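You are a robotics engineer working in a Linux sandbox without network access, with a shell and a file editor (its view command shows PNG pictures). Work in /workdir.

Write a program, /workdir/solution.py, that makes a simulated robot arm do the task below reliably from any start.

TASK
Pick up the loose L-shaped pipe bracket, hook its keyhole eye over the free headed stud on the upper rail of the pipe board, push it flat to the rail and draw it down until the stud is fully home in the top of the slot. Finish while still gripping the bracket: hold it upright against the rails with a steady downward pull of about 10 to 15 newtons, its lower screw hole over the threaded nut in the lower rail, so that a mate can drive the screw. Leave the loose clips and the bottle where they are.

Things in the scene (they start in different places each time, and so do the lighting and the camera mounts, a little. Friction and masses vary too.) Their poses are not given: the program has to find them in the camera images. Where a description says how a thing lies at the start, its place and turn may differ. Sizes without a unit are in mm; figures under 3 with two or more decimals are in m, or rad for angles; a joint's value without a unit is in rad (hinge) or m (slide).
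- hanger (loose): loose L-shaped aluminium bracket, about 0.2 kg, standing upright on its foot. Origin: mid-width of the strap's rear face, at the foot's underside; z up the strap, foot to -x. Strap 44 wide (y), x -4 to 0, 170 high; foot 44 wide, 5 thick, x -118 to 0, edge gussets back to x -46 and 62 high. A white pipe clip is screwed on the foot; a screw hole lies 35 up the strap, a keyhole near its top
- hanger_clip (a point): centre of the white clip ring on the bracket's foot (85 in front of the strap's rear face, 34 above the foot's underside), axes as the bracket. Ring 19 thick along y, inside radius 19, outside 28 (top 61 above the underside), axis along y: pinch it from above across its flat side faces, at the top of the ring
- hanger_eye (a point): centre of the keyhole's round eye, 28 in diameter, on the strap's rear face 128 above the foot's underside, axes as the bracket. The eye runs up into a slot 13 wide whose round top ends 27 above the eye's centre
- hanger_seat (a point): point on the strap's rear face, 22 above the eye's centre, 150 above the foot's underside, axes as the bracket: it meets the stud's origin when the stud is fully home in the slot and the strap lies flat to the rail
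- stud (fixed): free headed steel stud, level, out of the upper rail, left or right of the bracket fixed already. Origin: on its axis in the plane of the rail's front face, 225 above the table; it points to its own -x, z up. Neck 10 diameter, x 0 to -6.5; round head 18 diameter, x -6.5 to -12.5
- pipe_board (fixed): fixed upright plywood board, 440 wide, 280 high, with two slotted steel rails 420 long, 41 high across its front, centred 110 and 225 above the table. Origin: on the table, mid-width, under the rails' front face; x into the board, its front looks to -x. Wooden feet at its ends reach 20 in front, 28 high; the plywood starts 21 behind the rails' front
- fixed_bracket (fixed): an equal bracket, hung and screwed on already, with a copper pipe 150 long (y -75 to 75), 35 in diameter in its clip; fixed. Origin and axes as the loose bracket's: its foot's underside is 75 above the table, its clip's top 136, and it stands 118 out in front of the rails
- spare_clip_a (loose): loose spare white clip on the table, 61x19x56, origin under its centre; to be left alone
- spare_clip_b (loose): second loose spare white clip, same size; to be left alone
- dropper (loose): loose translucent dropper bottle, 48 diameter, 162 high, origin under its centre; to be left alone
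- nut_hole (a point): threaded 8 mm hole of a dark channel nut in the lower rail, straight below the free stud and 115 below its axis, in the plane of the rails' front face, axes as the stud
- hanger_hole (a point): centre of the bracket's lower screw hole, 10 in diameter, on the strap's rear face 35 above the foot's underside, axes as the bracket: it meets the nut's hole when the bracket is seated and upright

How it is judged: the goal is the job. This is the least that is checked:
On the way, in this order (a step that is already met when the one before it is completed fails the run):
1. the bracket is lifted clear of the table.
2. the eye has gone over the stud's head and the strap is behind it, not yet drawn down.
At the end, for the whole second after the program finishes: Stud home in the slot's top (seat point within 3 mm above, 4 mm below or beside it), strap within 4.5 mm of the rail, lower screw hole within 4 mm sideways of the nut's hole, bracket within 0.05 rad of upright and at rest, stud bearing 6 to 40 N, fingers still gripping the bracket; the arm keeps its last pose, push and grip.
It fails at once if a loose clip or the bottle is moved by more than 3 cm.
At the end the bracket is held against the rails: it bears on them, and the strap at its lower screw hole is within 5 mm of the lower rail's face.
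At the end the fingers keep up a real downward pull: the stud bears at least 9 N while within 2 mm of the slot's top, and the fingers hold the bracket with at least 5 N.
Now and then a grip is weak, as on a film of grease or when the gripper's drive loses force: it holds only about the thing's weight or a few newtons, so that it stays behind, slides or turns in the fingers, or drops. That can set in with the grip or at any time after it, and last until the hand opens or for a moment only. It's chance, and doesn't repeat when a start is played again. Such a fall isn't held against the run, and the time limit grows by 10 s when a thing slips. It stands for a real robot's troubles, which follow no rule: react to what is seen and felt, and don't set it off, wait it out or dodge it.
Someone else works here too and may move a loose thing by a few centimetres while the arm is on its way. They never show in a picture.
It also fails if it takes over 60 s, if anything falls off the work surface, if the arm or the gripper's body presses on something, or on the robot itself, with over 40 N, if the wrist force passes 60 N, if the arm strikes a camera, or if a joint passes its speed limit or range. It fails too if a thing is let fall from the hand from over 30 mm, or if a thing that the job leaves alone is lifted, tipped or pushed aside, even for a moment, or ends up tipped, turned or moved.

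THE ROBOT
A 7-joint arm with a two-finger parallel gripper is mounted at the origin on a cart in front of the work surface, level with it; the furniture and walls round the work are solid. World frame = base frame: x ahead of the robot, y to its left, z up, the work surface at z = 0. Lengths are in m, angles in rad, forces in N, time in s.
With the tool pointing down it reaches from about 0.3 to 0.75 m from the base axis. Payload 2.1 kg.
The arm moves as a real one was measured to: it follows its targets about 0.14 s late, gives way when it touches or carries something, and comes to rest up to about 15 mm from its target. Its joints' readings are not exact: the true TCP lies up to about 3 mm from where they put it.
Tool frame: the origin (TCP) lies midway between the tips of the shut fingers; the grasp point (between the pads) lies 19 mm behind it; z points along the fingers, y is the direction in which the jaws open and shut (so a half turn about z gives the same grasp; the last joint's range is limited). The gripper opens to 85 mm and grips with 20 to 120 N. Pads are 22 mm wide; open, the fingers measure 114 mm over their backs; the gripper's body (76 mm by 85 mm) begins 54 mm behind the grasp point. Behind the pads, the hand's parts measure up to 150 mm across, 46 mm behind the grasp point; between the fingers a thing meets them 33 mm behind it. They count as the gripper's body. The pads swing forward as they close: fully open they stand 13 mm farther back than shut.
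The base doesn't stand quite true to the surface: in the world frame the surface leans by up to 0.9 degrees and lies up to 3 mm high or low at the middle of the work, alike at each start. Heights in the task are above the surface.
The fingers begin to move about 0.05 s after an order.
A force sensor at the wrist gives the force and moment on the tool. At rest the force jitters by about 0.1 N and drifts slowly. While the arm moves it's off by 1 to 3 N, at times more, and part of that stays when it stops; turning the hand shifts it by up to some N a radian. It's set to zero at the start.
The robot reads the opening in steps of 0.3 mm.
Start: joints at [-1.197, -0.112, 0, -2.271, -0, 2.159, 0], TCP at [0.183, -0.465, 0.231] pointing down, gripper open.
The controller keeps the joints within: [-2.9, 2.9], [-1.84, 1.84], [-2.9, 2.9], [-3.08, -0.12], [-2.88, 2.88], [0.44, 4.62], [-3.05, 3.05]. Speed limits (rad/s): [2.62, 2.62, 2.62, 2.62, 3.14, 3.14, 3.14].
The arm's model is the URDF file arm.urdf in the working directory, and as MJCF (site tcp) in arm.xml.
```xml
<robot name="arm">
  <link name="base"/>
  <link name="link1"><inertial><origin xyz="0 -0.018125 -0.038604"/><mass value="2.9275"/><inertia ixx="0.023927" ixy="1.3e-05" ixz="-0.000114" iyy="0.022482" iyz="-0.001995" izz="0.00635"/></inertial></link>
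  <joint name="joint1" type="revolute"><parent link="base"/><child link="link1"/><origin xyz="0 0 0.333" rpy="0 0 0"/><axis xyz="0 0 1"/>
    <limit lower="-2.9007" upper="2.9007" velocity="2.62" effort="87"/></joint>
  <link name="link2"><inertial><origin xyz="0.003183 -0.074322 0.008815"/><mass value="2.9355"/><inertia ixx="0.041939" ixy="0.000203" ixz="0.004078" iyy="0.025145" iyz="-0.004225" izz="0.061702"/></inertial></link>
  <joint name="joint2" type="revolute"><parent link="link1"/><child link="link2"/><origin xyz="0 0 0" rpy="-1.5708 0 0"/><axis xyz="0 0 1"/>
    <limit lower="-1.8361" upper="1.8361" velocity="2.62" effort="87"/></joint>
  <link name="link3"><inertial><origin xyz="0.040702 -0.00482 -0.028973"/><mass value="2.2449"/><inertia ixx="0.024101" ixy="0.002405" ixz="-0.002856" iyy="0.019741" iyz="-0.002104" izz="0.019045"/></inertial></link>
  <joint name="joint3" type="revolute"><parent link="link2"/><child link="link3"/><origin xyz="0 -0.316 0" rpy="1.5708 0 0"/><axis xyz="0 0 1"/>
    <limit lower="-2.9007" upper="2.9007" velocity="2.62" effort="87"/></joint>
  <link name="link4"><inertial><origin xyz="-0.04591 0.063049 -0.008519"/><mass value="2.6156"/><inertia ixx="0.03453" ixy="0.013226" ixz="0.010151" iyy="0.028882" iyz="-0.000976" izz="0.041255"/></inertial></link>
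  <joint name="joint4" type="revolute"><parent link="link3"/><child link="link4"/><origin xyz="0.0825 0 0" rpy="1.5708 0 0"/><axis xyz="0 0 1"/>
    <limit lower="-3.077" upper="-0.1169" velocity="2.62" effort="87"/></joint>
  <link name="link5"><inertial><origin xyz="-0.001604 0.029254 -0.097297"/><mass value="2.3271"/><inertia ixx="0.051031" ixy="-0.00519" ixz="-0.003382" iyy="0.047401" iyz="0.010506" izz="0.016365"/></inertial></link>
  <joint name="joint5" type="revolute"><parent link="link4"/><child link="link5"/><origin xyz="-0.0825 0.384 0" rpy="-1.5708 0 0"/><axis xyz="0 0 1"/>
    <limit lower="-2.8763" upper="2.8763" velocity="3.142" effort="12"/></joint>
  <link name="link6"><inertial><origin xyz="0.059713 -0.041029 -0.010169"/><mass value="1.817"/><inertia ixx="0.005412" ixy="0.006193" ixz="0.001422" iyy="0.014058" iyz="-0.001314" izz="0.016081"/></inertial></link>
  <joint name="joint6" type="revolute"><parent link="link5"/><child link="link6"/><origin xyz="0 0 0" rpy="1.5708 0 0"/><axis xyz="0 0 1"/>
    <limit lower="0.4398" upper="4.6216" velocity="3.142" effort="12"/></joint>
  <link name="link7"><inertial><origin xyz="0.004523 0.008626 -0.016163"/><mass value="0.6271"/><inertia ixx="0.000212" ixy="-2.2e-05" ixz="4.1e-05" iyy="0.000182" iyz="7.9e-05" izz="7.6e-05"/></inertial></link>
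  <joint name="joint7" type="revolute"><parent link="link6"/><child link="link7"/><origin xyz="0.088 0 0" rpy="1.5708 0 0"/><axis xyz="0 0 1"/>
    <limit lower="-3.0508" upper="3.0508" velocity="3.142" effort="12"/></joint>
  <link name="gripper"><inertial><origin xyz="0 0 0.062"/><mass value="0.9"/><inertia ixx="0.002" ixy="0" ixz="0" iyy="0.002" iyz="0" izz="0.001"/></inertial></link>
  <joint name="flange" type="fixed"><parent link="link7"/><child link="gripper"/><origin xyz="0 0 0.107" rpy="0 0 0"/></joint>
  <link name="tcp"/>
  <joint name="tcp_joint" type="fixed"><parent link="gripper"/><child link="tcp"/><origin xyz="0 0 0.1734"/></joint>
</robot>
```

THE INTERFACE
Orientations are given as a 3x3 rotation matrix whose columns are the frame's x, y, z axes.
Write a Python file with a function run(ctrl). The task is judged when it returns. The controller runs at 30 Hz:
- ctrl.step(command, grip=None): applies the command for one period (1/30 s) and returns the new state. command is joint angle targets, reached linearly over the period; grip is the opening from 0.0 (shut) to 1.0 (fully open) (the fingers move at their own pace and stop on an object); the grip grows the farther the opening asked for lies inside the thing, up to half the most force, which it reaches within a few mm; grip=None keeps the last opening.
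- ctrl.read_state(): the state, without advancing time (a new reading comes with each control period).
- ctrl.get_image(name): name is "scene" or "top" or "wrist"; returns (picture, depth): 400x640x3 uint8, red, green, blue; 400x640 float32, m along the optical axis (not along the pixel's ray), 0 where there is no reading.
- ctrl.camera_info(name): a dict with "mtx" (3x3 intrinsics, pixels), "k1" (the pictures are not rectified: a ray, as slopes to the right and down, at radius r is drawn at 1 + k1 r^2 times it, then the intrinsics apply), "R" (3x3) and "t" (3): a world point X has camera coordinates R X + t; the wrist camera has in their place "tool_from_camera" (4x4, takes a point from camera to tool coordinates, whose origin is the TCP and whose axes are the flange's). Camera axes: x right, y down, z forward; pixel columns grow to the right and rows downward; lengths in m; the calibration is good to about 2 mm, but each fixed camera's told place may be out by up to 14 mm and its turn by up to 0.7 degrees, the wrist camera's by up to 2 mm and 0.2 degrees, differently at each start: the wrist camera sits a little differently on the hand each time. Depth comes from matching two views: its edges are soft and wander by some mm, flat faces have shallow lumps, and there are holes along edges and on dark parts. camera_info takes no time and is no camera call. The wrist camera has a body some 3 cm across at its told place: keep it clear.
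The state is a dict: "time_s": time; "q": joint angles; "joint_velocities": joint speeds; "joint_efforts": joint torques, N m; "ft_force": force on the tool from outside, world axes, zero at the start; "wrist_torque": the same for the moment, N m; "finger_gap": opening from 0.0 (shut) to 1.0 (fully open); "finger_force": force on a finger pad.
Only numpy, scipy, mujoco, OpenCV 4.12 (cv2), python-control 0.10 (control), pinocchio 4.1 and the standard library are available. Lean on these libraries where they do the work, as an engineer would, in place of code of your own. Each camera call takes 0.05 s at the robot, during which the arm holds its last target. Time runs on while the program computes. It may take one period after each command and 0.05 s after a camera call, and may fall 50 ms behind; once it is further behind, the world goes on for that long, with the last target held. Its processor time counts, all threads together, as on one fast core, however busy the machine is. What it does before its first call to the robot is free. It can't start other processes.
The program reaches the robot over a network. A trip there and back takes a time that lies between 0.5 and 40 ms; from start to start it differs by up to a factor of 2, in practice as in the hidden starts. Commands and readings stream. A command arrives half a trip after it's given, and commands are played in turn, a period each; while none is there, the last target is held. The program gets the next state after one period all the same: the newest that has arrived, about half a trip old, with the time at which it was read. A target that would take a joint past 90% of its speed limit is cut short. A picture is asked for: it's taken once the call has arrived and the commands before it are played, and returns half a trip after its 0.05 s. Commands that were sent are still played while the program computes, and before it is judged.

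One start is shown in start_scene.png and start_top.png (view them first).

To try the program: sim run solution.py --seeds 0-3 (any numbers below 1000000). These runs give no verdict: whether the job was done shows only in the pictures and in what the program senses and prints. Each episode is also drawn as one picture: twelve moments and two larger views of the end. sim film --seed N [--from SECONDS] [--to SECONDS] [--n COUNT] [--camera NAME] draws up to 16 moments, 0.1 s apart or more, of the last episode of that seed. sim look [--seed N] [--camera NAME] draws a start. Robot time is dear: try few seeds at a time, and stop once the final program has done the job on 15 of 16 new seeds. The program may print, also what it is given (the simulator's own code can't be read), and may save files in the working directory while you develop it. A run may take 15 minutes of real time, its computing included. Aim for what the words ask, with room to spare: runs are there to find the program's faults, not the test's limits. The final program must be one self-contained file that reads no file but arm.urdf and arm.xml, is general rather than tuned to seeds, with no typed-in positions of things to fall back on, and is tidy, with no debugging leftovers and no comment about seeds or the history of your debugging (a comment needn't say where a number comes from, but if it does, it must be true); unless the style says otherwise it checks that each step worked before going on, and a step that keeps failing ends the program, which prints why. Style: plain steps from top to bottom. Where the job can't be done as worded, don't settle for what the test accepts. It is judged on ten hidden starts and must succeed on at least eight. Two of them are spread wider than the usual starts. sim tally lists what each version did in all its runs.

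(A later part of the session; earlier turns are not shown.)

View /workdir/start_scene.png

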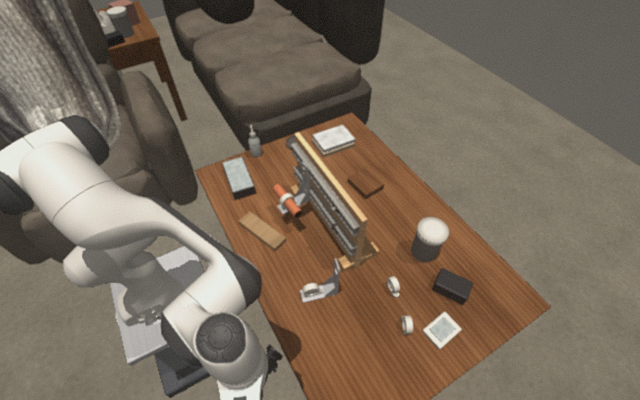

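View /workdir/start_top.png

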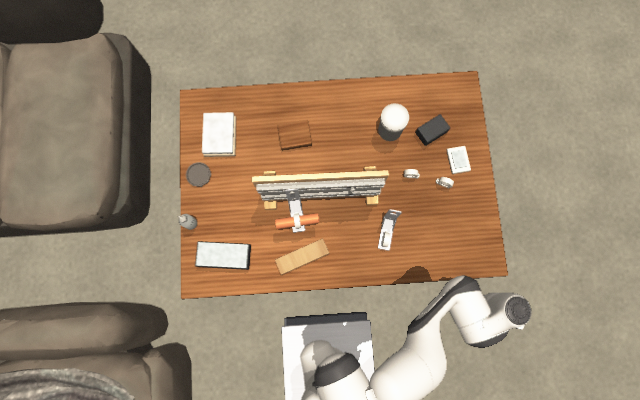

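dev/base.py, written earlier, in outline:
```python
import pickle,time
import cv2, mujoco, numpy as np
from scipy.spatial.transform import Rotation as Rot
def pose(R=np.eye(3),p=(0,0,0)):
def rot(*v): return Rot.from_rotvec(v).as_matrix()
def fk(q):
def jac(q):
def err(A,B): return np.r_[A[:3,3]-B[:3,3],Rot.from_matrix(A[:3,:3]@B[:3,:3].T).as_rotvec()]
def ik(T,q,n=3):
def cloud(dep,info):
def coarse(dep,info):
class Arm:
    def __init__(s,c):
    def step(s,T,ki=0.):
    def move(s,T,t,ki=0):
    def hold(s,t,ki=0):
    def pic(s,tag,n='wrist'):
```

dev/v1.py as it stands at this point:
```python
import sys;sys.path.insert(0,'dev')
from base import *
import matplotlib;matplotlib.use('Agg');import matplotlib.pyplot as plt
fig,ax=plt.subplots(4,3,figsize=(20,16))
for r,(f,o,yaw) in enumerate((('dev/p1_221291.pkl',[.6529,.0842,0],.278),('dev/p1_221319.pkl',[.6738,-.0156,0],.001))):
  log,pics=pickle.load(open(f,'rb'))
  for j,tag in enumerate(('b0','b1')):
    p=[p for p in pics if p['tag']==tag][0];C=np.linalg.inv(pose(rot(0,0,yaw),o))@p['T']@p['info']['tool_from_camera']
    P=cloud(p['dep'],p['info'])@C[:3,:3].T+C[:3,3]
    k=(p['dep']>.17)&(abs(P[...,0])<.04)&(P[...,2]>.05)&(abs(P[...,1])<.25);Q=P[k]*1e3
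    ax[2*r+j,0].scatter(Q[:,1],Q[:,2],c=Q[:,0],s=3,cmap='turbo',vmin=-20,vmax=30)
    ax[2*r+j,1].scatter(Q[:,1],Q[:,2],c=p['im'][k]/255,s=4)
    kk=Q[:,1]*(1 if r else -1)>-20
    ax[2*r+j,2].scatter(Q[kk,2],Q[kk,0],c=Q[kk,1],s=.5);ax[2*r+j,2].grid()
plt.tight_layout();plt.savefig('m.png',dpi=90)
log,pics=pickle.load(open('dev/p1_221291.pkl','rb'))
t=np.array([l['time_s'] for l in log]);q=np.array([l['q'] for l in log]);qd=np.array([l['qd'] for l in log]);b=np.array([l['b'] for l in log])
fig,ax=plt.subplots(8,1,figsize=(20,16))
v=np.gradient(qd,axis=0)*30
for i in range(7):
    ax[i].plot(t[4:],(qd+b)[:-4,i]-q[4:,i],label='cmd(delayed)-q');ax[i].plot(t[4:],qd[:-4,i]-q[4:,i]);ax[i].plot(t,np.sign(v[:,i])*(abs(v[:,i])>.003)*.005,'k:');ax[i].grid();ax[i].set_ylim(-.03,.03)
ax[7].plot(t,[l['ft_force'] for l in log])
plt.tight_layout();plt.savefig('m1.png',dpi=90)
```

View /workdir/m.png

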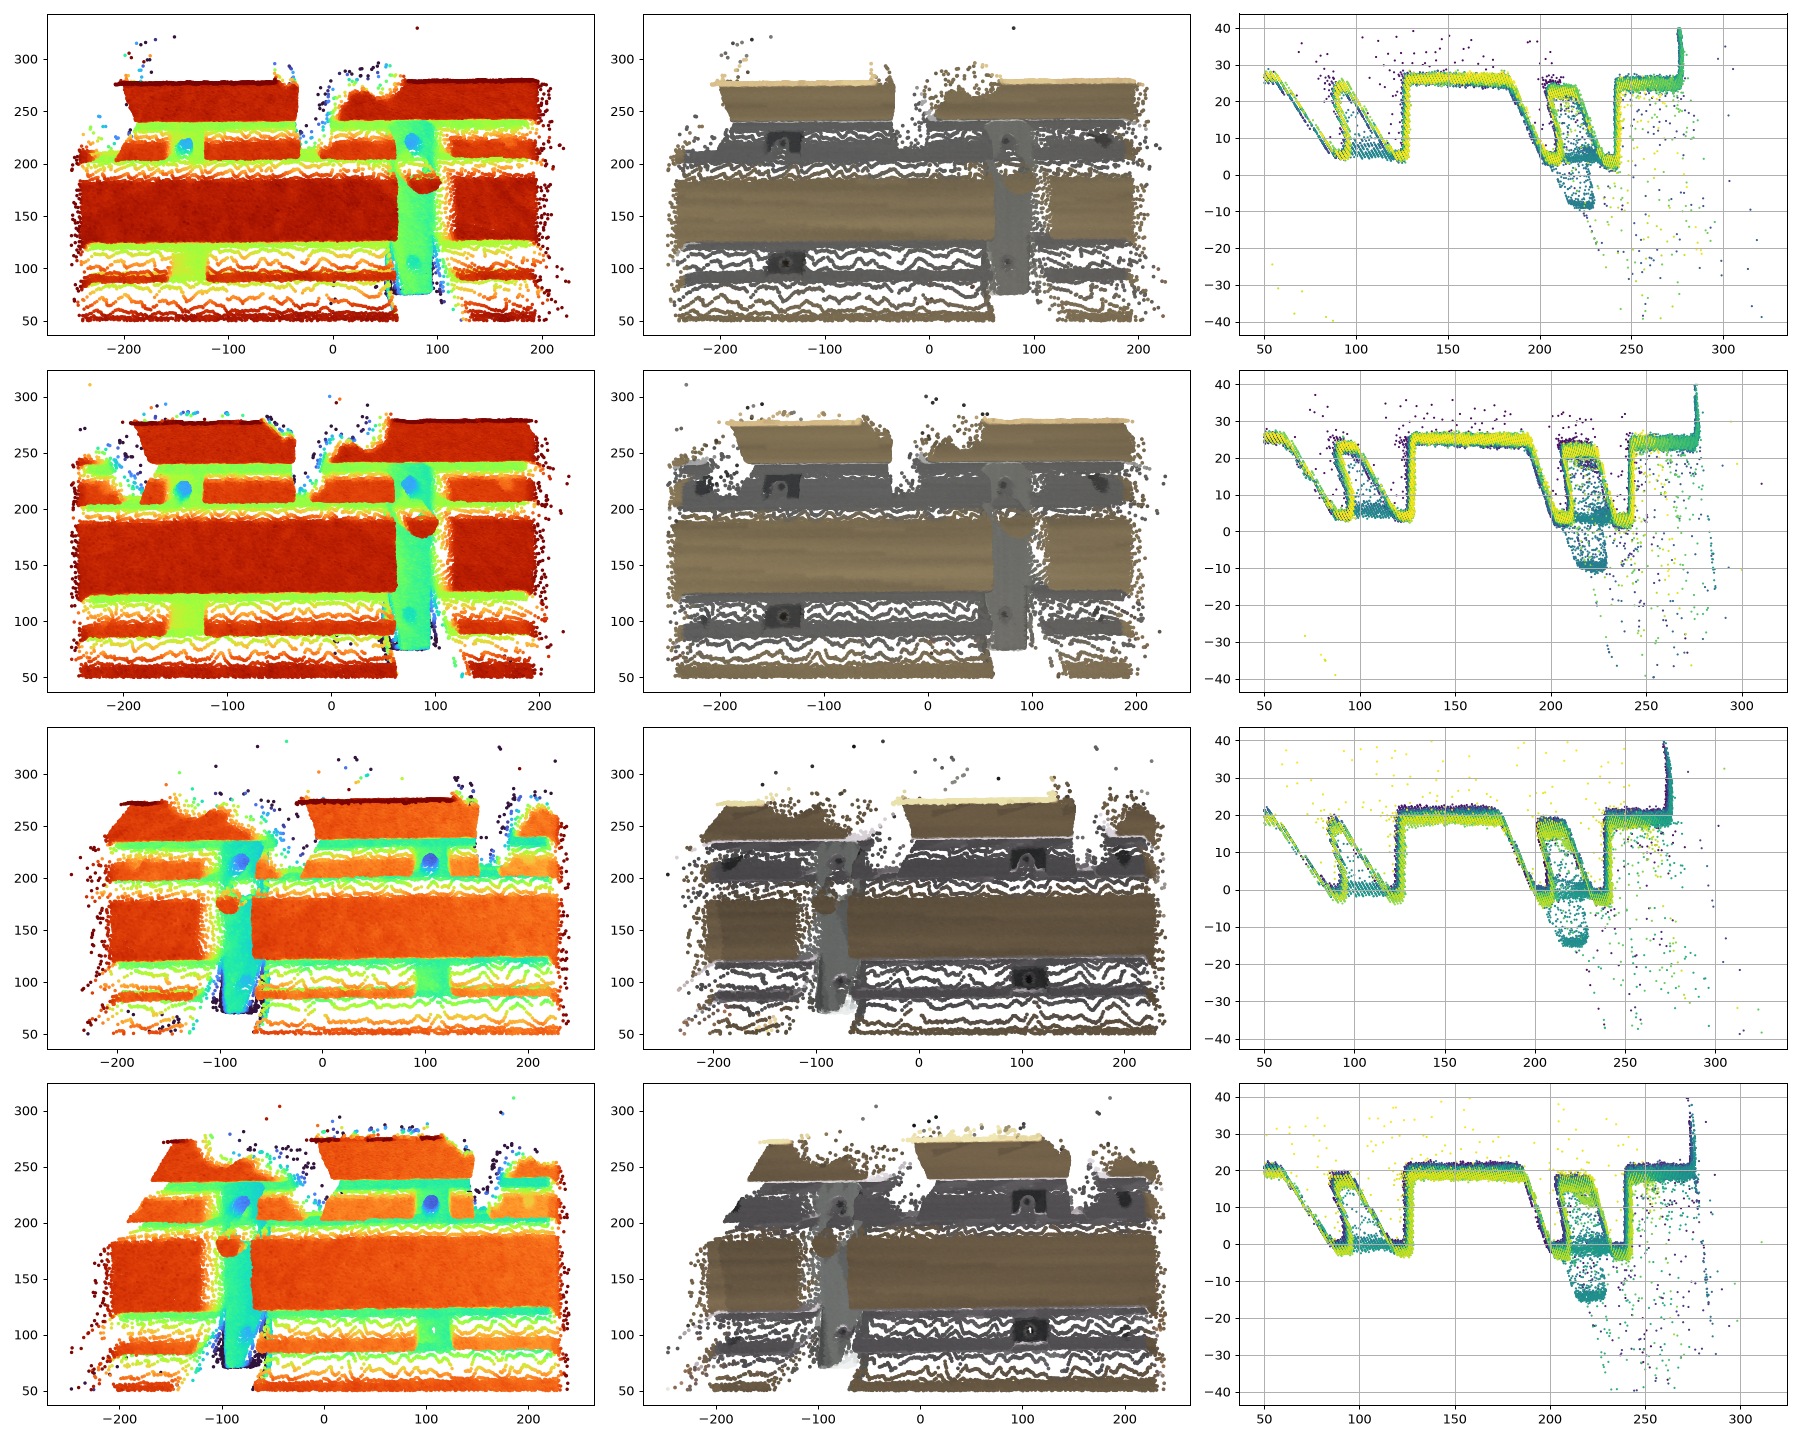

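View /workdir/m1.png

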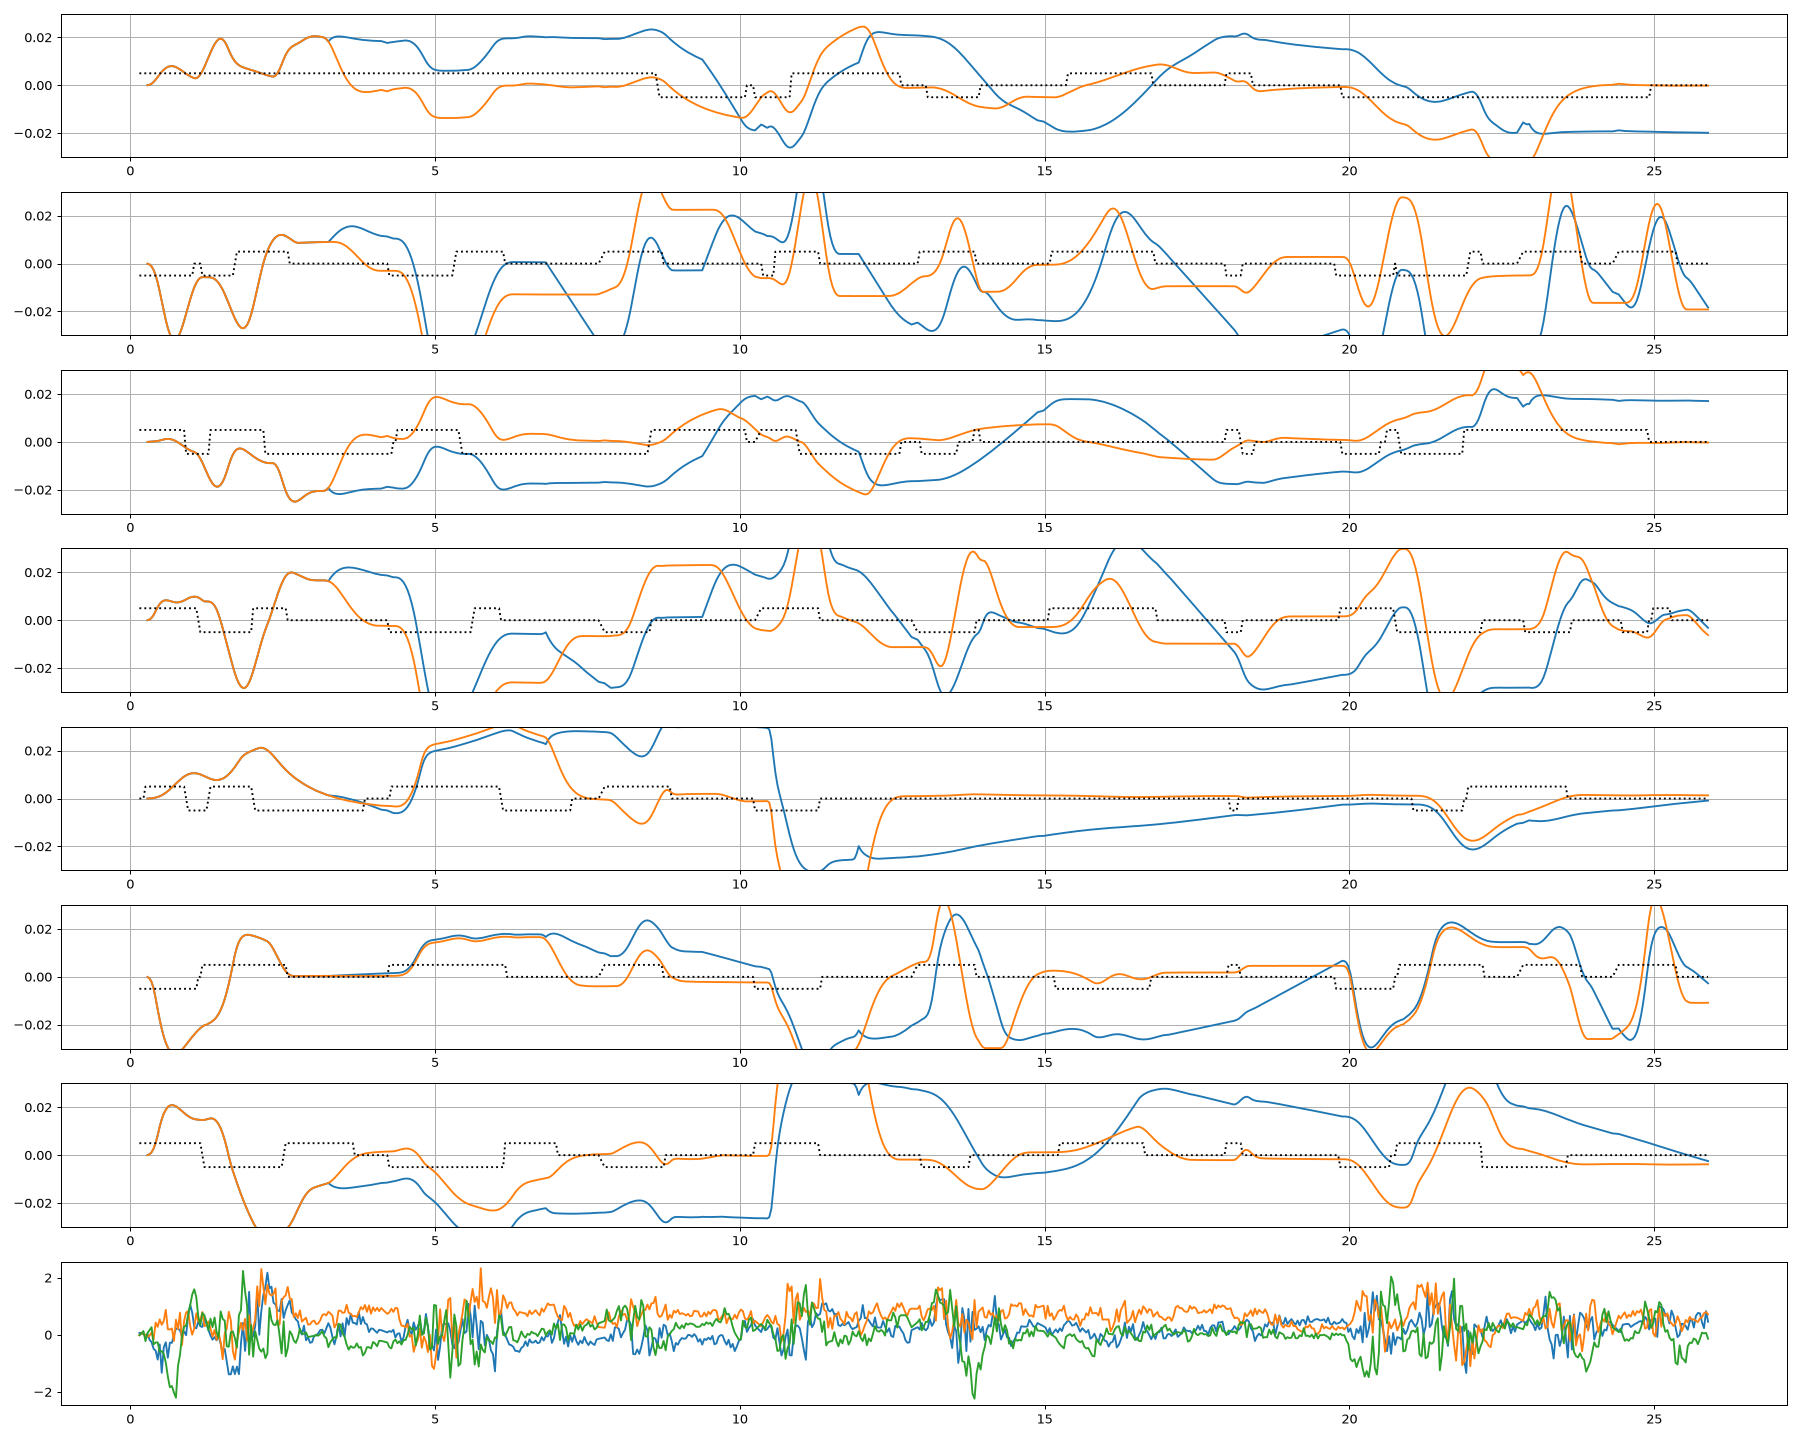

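```bash
cd /workdir; cat > dev/id.py <<'E'
import sys;sys.path.insert(0,'dev')
from base import *
import matplotlib;matplotlib.use('Agg');import matplotlib.pyplot as plt
np.set_printoptions(precision=3,suppress=True,linewidth=150)
for f in ('dev/p1_221291.pkl','dev/p1_221319.pkl'):
  log,pics=pickle.load(open(f,'rb'))
  t=np.array([l['time_s'] for l in log]);q=np.array([l['q'] for l in log]);c=np.array([l['qd']+l['b'] for l in log]);v=np.array([l['joint_velocities'] for l in log]);tau=np.array([l['joint_efforts'] for l in log])
  G=[]
  for x in q:
    D.qpos[:]=x;D.qvel[:]=0;mujoco.mj_forward(M,D);G.append(D.qfrc_bias.copy())
  u=tau-G
  print(np.unique(np.diff(t).round(3),return_counts=True))
  for lag in (0,.5,1,1.5,2):
    cl=np.stack([np.interp(np.arange(len(t))-lag,np.arange(len(t)),c[:,i]) for i in range(7)],1)
    A=[];
    for k in range(len(t)):
      J=jac(q[k]);e=cl[k]-q[k]
      A.append(np.c_[np.diag(e),np.diag(-v[k]),J[:3].T@J[:3]@e,J[3:].T@J[3:]@e,-J[:3].T@J[:3]@v[k],-J[3:].T@J[3:]@v[k],np.eye(7)])
    A=np.vstack(A);x=np.linalg.lstsq(A,u.ravel(),rcond=None)[0];print(lag,x,(A@x-u.ravel()).reshape(-1,7).std(0))
fig,ax=plt.subplots(7,2,figsize=(20,16))
for i in range(7):
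  ax[i,0].plot(v[:,i],u[:,i],'.-',lw=.3);ax[i,0].set_xlim(-.3,.3);ax[i,1].plot(t,u[:,i]);ax[i,1].plot(t,v[:,i]*3);ax[i,1].grid()
plt.tight_layout();plt.savefig('m.png',dpi=90)
E
python3 dev/id.py
```

View /workdir/m.png

```text
(array([0.033, 0.1  ]), array([751,   7]))
0 [ 43.707  50.283  50.033  16.392  32.255  21.632  15.355   7.172   7.494   6.569   3.43    3.619   2.337   1.918 236.527   1.743  26.429   0.638
  -0.269  -0.301  -0.276   0.236  -0.004   0.082  -0.058] [0.248 0.228 0.267 0.336 0.193 0.197 0.101]
0.5 [ 43.153  52.128  51.379  15.799  33.506  23.577  15.668   6.426   7.689   6.006   3.293   3.313   2.264   1.76  268.925   1.695  27.122   0.559
  -0.256  -0.192  -0.26    0.175   0.      0.082  -0.058] [0.267 0.182 0.287 0.32  0.157 0.217 0.092]
1 [ 42.335  53.895  52.601  15.007  34.269  24.959  15.746   5.653   7.882   5.286   3.144   2.905   2.047   1.557 302.513   1.6    27.018   0.471
  -0.239  -0.081  -0.243   0.113   0.006   0.08   -0.057] [0.302 0.172 0.32  0.316 0.129 0.252 0.09 ]
1.5 [ 41.495  55.577  53.43   14.321  34.437  25.476  15.658   4.865   7.9     4.402   2.982   2.37    1.662   1.302 328.84    1.442  25.014   0.394
  -0.226   0.009  -0.228   0.066   0.01    0.077  -0.055] [0.341 0.222 0.358 0.327 0.12  0.286 0.094]
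2 [ 40.608  57.013  53.887  13.692  34.284  25.414  15.466   4.085   7.823   3.369   2.813   1.799   1.202   1.031 349.104   1.165  21.696   0.316
  -0.212   0.08   -0.215   0.031   0.015   0.075  -0.054] [0.39  0.32  0.405 0.357 0.127 0.319 0.104]
(array([0.033, 0.092, 0.1  ]), array([751,   2,   5]))
0 [ 52.821  45.707  41.364  17.615  32.613  20.429  12.37    8.484   6.46    5.835   3.737   3.637   2.141   1.305 243.844   4.738  27.694   1.109
  -0.351  -0.289  -0.353   0.183   0.006   0.012  -0.058] [0.244 0.214 0.261 0.339 0.184 0.182 0.09 ]
0.5 [ 53.554  49.155  41.969  17.567  32.823  22.156  12.441   7.755   7.083   5.325   3.709   3.205   2.046   1.144 271.507   5.103  27.317   1.052
  -0.377  -0.197  -0.376   0.131  -0.003   0.006  -0.059] [0.254 0.175 0.282 0.325 0.16  0.196 0.083]
1 [ 53.864  52.923  42.251  17.187  32.835  23.385  12.432   6.931   7.724   4.666   3.629   2.727   1.826   0.96  299.266   5.316  26.175   0.963
  -0.403  -0.102  -0.4     0.08   -0.01   -0.001  -0.059] [0.292 0.174 0.324 0.324 0.141 0.225 0.08 ]
1.5 [ 53.772  56.531  42.184  16.737  32.709  23.761  12.384   6.019   8.1     3.883   3.484   2.177   1.453   0.753 320.434   5.38   23.497   0.86
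  -0.424  -0.024  -0.42    0.043  -0.014  -0.007  -0.058] [0.34  0.228 0.373 0.341 0.132 0.255 0.081]
2 [ 53.281  59.825  41.707  16.008  32.48   23.58   12.282   5.051   8.295   2.963   3.272   1.608   1.015   0.535 336.512   5.331  19.846   0.745
  -0.44    0.04   -0.437   0.016  -0.015  -0.013  -0.057] [0.403 0.327 0.432 0.377 0.133 0.285 0.086]
```

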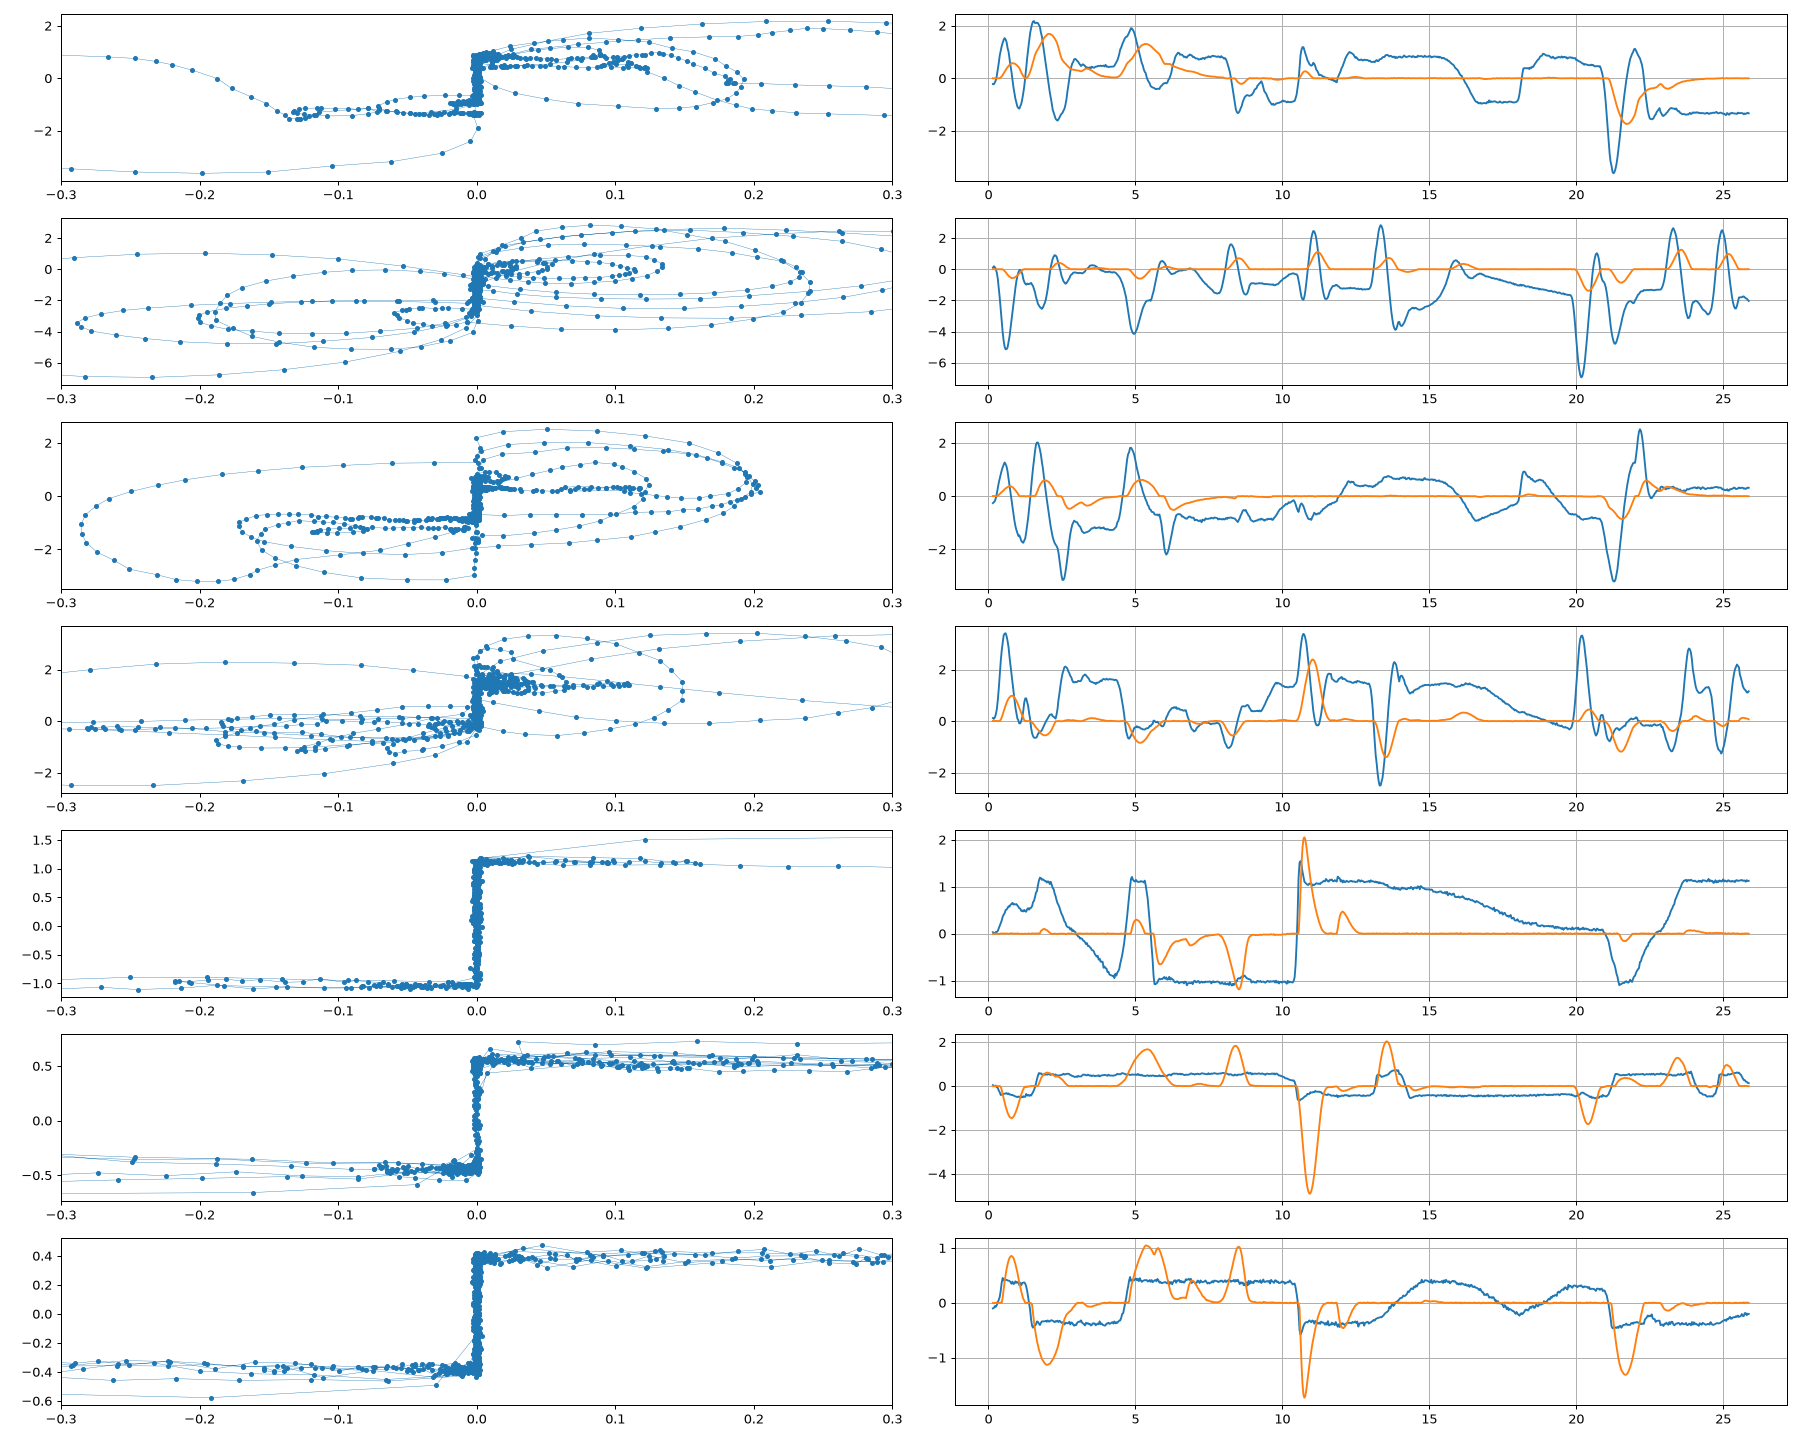

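```bash
cd /workdir; cat > dev/id2.py <<'E'
import sys;sys.path.insert(0,'dev')
from base import *
np.set_printoptions(precision=2,suppress=True,linewidth=170)
for f in ('dev/p1_221291.pkl','dev/p1_221319.pkl'):
  log,pics=pickle.load(open(f,'rb'))
  t=np.array([l['time_s'] for l in log]);q=np.array([l['q'] for l in log]);c=np.array([l['qd']+l['b'] for l in log]);v=np.array([l['joint_velocities'] for l in log]);tau=np.array([l['joint_efforts'] for l in log])
  G=[]
  for x,y in zip(q,v):
    D.qpos[:]=x;D.qvel[:]=y;mujoco.mj_forward(M,D);G.append(D.qfrc_bias.copy())
  u=tau-G
  for lag in (0.5,1,1.5):
    cl=np.stack([np.interp(np.arange(len(t))-lag,np.arange(len(t)),c[:,i]) for i in range(7)],1);cv=np.gradient(cl,axis=0)*30
    A=[];
    for k in range(len(t)):
      J=jac(q[k]);e=cl[k]-q[k];R=fk(q[k])[:3,:3];z=np.array([0,0,9.81])
      A.append(np.c_[np.diag(e),np.diag(-v[k]),J[:3].T@J[:3]@e,J[3:].T@J[3:]@e,-J[:3].T@J[:3]@v[k],-J[3:].T@J[3:]@v[k],J[:3].T@z,J[3:].T@np.cross(R.T,z).T,G[k],np.eye(7),np.diag(np.tanh(v[k]/.005))])
    A=np.vstack(A);x=np.linalg.lstsq(A,u.ravel(),rcond=None)[0];print(lag,x[:7],x[7:14],x[14:18],x[18:23],x[23:30],x[30:],(A@x-u.ravel()).reshape(-1,7).std(0),sep='\n  ')
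E
python3 dev/id2.py
```

```text
0.5
  [46.58 47.46 52.22 11.73 33.24 23.92 12.72]
  [6.42 7.06 5.   3.12 3.23 2.41 1.49]
  [265.18   5.2   27.13   0.97]
  [-0.26  0.03  0.    0.02  0.05]
  [-0.24  0.08 -0.24  0.01 -0.04 -0.08 -0.05]
  [-0.13  0.09 -0.05  0.28 -0.    0.01  0.06]
  [0.27 0.18 0.29 0.26 0.14 0.2  0.07]
1
  [45.72 49.18 54.62 11.7  34.46 27.65 12.57]
  [5.66 7.3  4.32 3.01 2.85 2.41 1.3 ]
  [300.07   5.31  27.04   0.85]
  [-0.2   0.04  0.01 -0.    0.04]
  [-0.22  0.34 -0.22 -0.21 -0.02 -0.18 -0.05]
  [-0.13  0.07 -0.07  0.23 -0.02 -0.05  0.06]
  [0.32 0.18 0.32 0.26 0.12 0.23 0.07]
1.5
  [44.46 50.75 56.14 11.59 34.73 29.62 12.24]
  [4.86 7.38 3.46 2.88 2.32 2.12 1.08]
  [326.41   5.26  24.95   0.72]
  [-0.19  0.05  0.01 -0.01  0.03]
  [-0.21  0.43 -0.21 -0.27 -0.01 -0.23 -0.04]
  [-0.11  0.07 -0.09  0.19 -0.02 -0.07  0.06]
  [0.36 0.23 0.36 0.28 0.11 0.26 0.07]
0.5
  [55.26 45.51 43.06 12.45 33.45 22.8  10.63]
  [7.62 6.8  3.99 3.49 3.1  2.21 1.06]
  [271.39   7.74  27.27   1.37]
  [-0.07  0.01 -0.01 -0.03  0.02]
  [-0.38  0.17 -0.38 -0.12 -0.1  -0.04 -0.07]
  [-0.06  0.06 -0.14  0.28 -0.06  0.03  0.03]
  [0.26 0.16 0.28 0.24 0.16 0.18 0.07]
1
  [55.75 48.78 44.27 12.46 33.44 26.27 10.4 ]
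  [6.82 7.38 3.26 3.42 2.57 2.2  0.89]
  [300.52   8.52  26.17   1.29]
  [-0.05  0.03 -0.01 -0.04  0.02]
  [-0.41  0.5  -0.4  -0.39 -0.12 -0.24 -0.07]
  [-0.07  0.05 -0.17  0.24 -0.08 -0.03  0.03]
  [0.3  0.17 0.32 0.25 0.14 0.2  0.06]
1.5
  [55.27 51.88 44.72 12.23 33.03 27.99 10.17]
  [5.9  7.74 2.42 3.28 1.97 1.91 0.72]
  [322.02   8.98  23.45   1.16]
  [-0.07  0.05 -0.01 -0.04  0.02]
  [-0.43  0.72 -0.41 -0.57 -0.12 -0.38 -0.07]
  [-0.05  0.04 -0.19  0.21 -0.07 -0.05  0.03]
  [0.35 0.24 0.37 0.28 0.14 0.23 0.06]
```

```bash
cd /workdir; cat > dev/id3.py <<'E'
import sys;sys.path.insert(0,'dev')
from base import *
np.set_printoptions(precision=2,suppress=True,linewidth=170)
for f in ('dev/p1_221291.pkl','dev/p1_221319.pkl'):
  log,pics=pickle.load(open(f,'rb'))
  t=np.array([l['time_s'] for l in log]);q=np.array([l['q'] for l in log]);c=np.array([l['qd']+l['b'] for l in log]);v=np.array([l['joint_velocities'] for l in log]);tau=np.array([l['joint_efforts'] for l in log])
  G=[]
  for x,y in zip(q,v):
    D.qpos[:]=x;D.qvel[:]=y*0;mujoco.mj_forward(M,D);G.append(D.qfrc_bias.copy())
  G=np.array(G);u=tau-G;Js=np.array([jac(x) for x in q])
  for lag in (0.5,1.):
    cl=np.stack([np.interp(np.arange(len(t))-lag,np.arange(len(t)),c[:,i]) for i in range(7)],1);cv=np.gradient(cl,axis=0)*30;e=cl-q
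    ex=np.einsum('kij,kj->ki',Js,e);vx=np.einsum('kij,kj->ki',Js,v)
    print(lag)
    for i in range(7):
      A=np.c_[e[:,i],-v[:,i],cv[:,i],(Js[:,:3,i]*ex[:,:3]).sum(1),(Js[:,3:,i]*ex[:,3:]).sum(1),-(Js[:,:3,i]*vx[:,:3]).sum(1),-(Js[:,3:,i]*vx[:,3:]).sum(1),G[:,i],np.ones(len(t))]
      x=np.linalg.lstsq(A,u[:,i],rcond=1e-6)[0];A2=np.c_[e,v,G[:,i],np.ones(len(t))];x2=np.linalg.lstsq(A2,u[:,i],rcond=1e-6)[0]
      print(x,(A@x-u[:,i]).std().round(3),(A2@x2-u[:,i]).std().round(3),x2[:7])
E
python3 dev/id3.py
```

```text
0.5
[ 45.87   9.67   1.94 210.92   4.92  18.96   0.59   0.    -0.25] 0.25 0.123 [135.48  -0.77  96.48   1.29  -6.04   0.49  -5.45]
[ 53.32   7.53  -1.09 298.65   2.71  29.44   1.11   0.02   0.55] 0.107 0.163 [  6.07 136.44  10.12 -81.43  -0.38 -23.46   2.02]
[ 44.23   6.38   2.   230.43   6.16  20.43   1.21   0.92  -0.27] 0.213 0.117 [ 96.02  -0.42 147.53   0.79  -5.73  -0.52  -4.67]
[  2.94   3.59  -0.88 412.73 -29.02  38.21  -1.8    0.02  -0.49] 0.141 0.106 [ -5.14 -88.84  -7.39 127.09  -3.29  33.96   0.2 ]
[33.74  2.82 -0.45 92.57 13.42  9.82  1.96 -0.01  0.01] 0.027 0.081 [-3.16 -1.1  -1.85  1.29 45.96  1.03  9.01]
[ 15.88   1.34  -0.34 121.64  19.69  11.26   2.58  -0.03   0.08] 0.036 0.061 [ -5.1  -32.15  -7.6   40.45  -1.04  44.2   -1.13]
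[10.91  0.98 -0.29 -0.   13.71 -0.    2.04  0.27 -0.08] 0.019 0.043 [-8.81  0.59 -9.49 -0.62 10.12  0.19 23.14]
1.0
[ 46.06  11.1    3.66 224.     5.81  16.72   0.45   0.    -0.24] 0.266 0.132 [153.84  -0.56 115.93   0.46  -8.01   0.56  -7.93]
[ 52.17   7.79   0.17 333.99   2.79  30.06   1.01   0.02   0.51] 0.1 0.146 [  7.51 155.19  13.03 -99.34  -4.27 -28.59   0.11]
[ 44.39   7.16   3.92 244.99   5.38  20.17   0.74   0.88  -0.26] 0.234 0.131 [117.06  -0.74 170.51  -0.17  -8.62  -0.9   -7.7 ]
[ -2.13   3.07  -0.07 466.52 -34.01  41.5   -2.48   0.04  -0.94] 0.138 0.099 [  -8.47 -102.33  -12.21  143.27   -0.02   39.      1.98]
[33.68  2.85  0.15 98.77 13.5   9.36  1.81 -0.01  0.01] 0.026 0.05 [-0.19 -0.81  1.34  0.76 48.2   0.2   7.77]
[ 14.6    1.26   0.09 125.02  21.9    9.67   2.63  -0.03   0.06] 0.037 0.054 [ -2.97 -30.65  -5.35  37.97  -1.23  44.23  -1.79]
[ 9.84  0.96 -0.01 -0.   15.28  0.    1.98  1.18 -0.07] 0.018 0.036 [-12.84   0.28 -13.4   -0.14   9.85   0.04  24.23]
0.5
[ 60.5   11.1    0.2  215.99   6.99  15.02   0.85   0.    -0.34] 0.223 0.195 [132.47   1.27  90.81   0.55  -0.67   2.55  -0.84]
[ 53.01   7.43  -1.08 294.63   4.19  28.96   1.34   0.02   0.46] 0.105 0.167 [  7.59 140.21   9.86 -89.79  -1.72 -29.42  -2.87]
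[ 34.32   4.71   3.92 266.81   3.55  32.44   0.78  -0.35  -0.39] 0.24 0.185 [ 92.46   0.76 140.54   1.91  -1.47   2.78  -0.92]
[  0.66   3.37  -0.77 421.34 -31.45  39.59  -1.95   0.05  -1.05] 0.132 0.098 [  0.63 -90.98  -2.46 130.62   0.78  36.5   -3.86]
[34.21  2.91 -0.47 83.59 14.03  8.06  1.93  0.05 -0.04] 0.03 0.067 [-4.19 -0.65 -1.52  2.2  48.18  1.61 10.96]
[ 16.6    1.45  -0.35 132.48  18.98  12.99   2.43  -0.08   0.2 ] 0.032 0.071 [  1.69 -31.83   0.45  41.71  -0.81  44.45  -1.82]
[10.26  0.89 -0.27 -0.   14.39  0.    2.12  1.41 -0.07] 0.02 0.044 [-11.18   0.41 -11.35  -1.05   9.57  -1.23  22.4 ]
1.0
[ 61.37  12.4    2.08 223.33   7.45  11.74   0.7    0.    -0.35] 0.239 0.194 [148.56   0.3  108.45   3.03  -3.45   3.07  -3.12]
[ 52.68   7.88   0.14 324.81   4.46  28.7    1.22   0.02   0.47] 0.104 0.155 [   6.81  158.34   12.36 -103.83    1.38  -33.99   -1.32]
[ 33.72   5.86   6.32 281.95   3.71  30.66   0.71  -0.43  -0.41] 0.25 0.189 [108.99  -0.29 159.63   4.16  -4.08   3.96  -2.96]
[ -6.01   2.47  -0.   476.9  -37.76  43.53  -2.91   0.06  -1.47] 0.128 0.098 [   2.63 -103.3    -1.92  144.62   -1.23   40.65   -4.07]
[33.99  2.94  0.18 91.66 13.97  7.64  1.74  0.03 -0.02] 0.03 0.048 [-1.74 -0.83  1.3   2.52 49.13  1.05 10.67]
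[ 15.38   1.37   0.07 134.63  21.13  11.05   2.47  -0.08   0.2 ] 0.032 0.055 [  1.11 -31.62  -0.44  41.22   0.15  46.64  -0.43]
[ 9.72  0.95  0.01  0.   15.19  0.    1.97  0.78 -0.07] 0.019 0.04 [-12.52  -0.32 -12.49   0.21   9.85   0.08  23.56]
```

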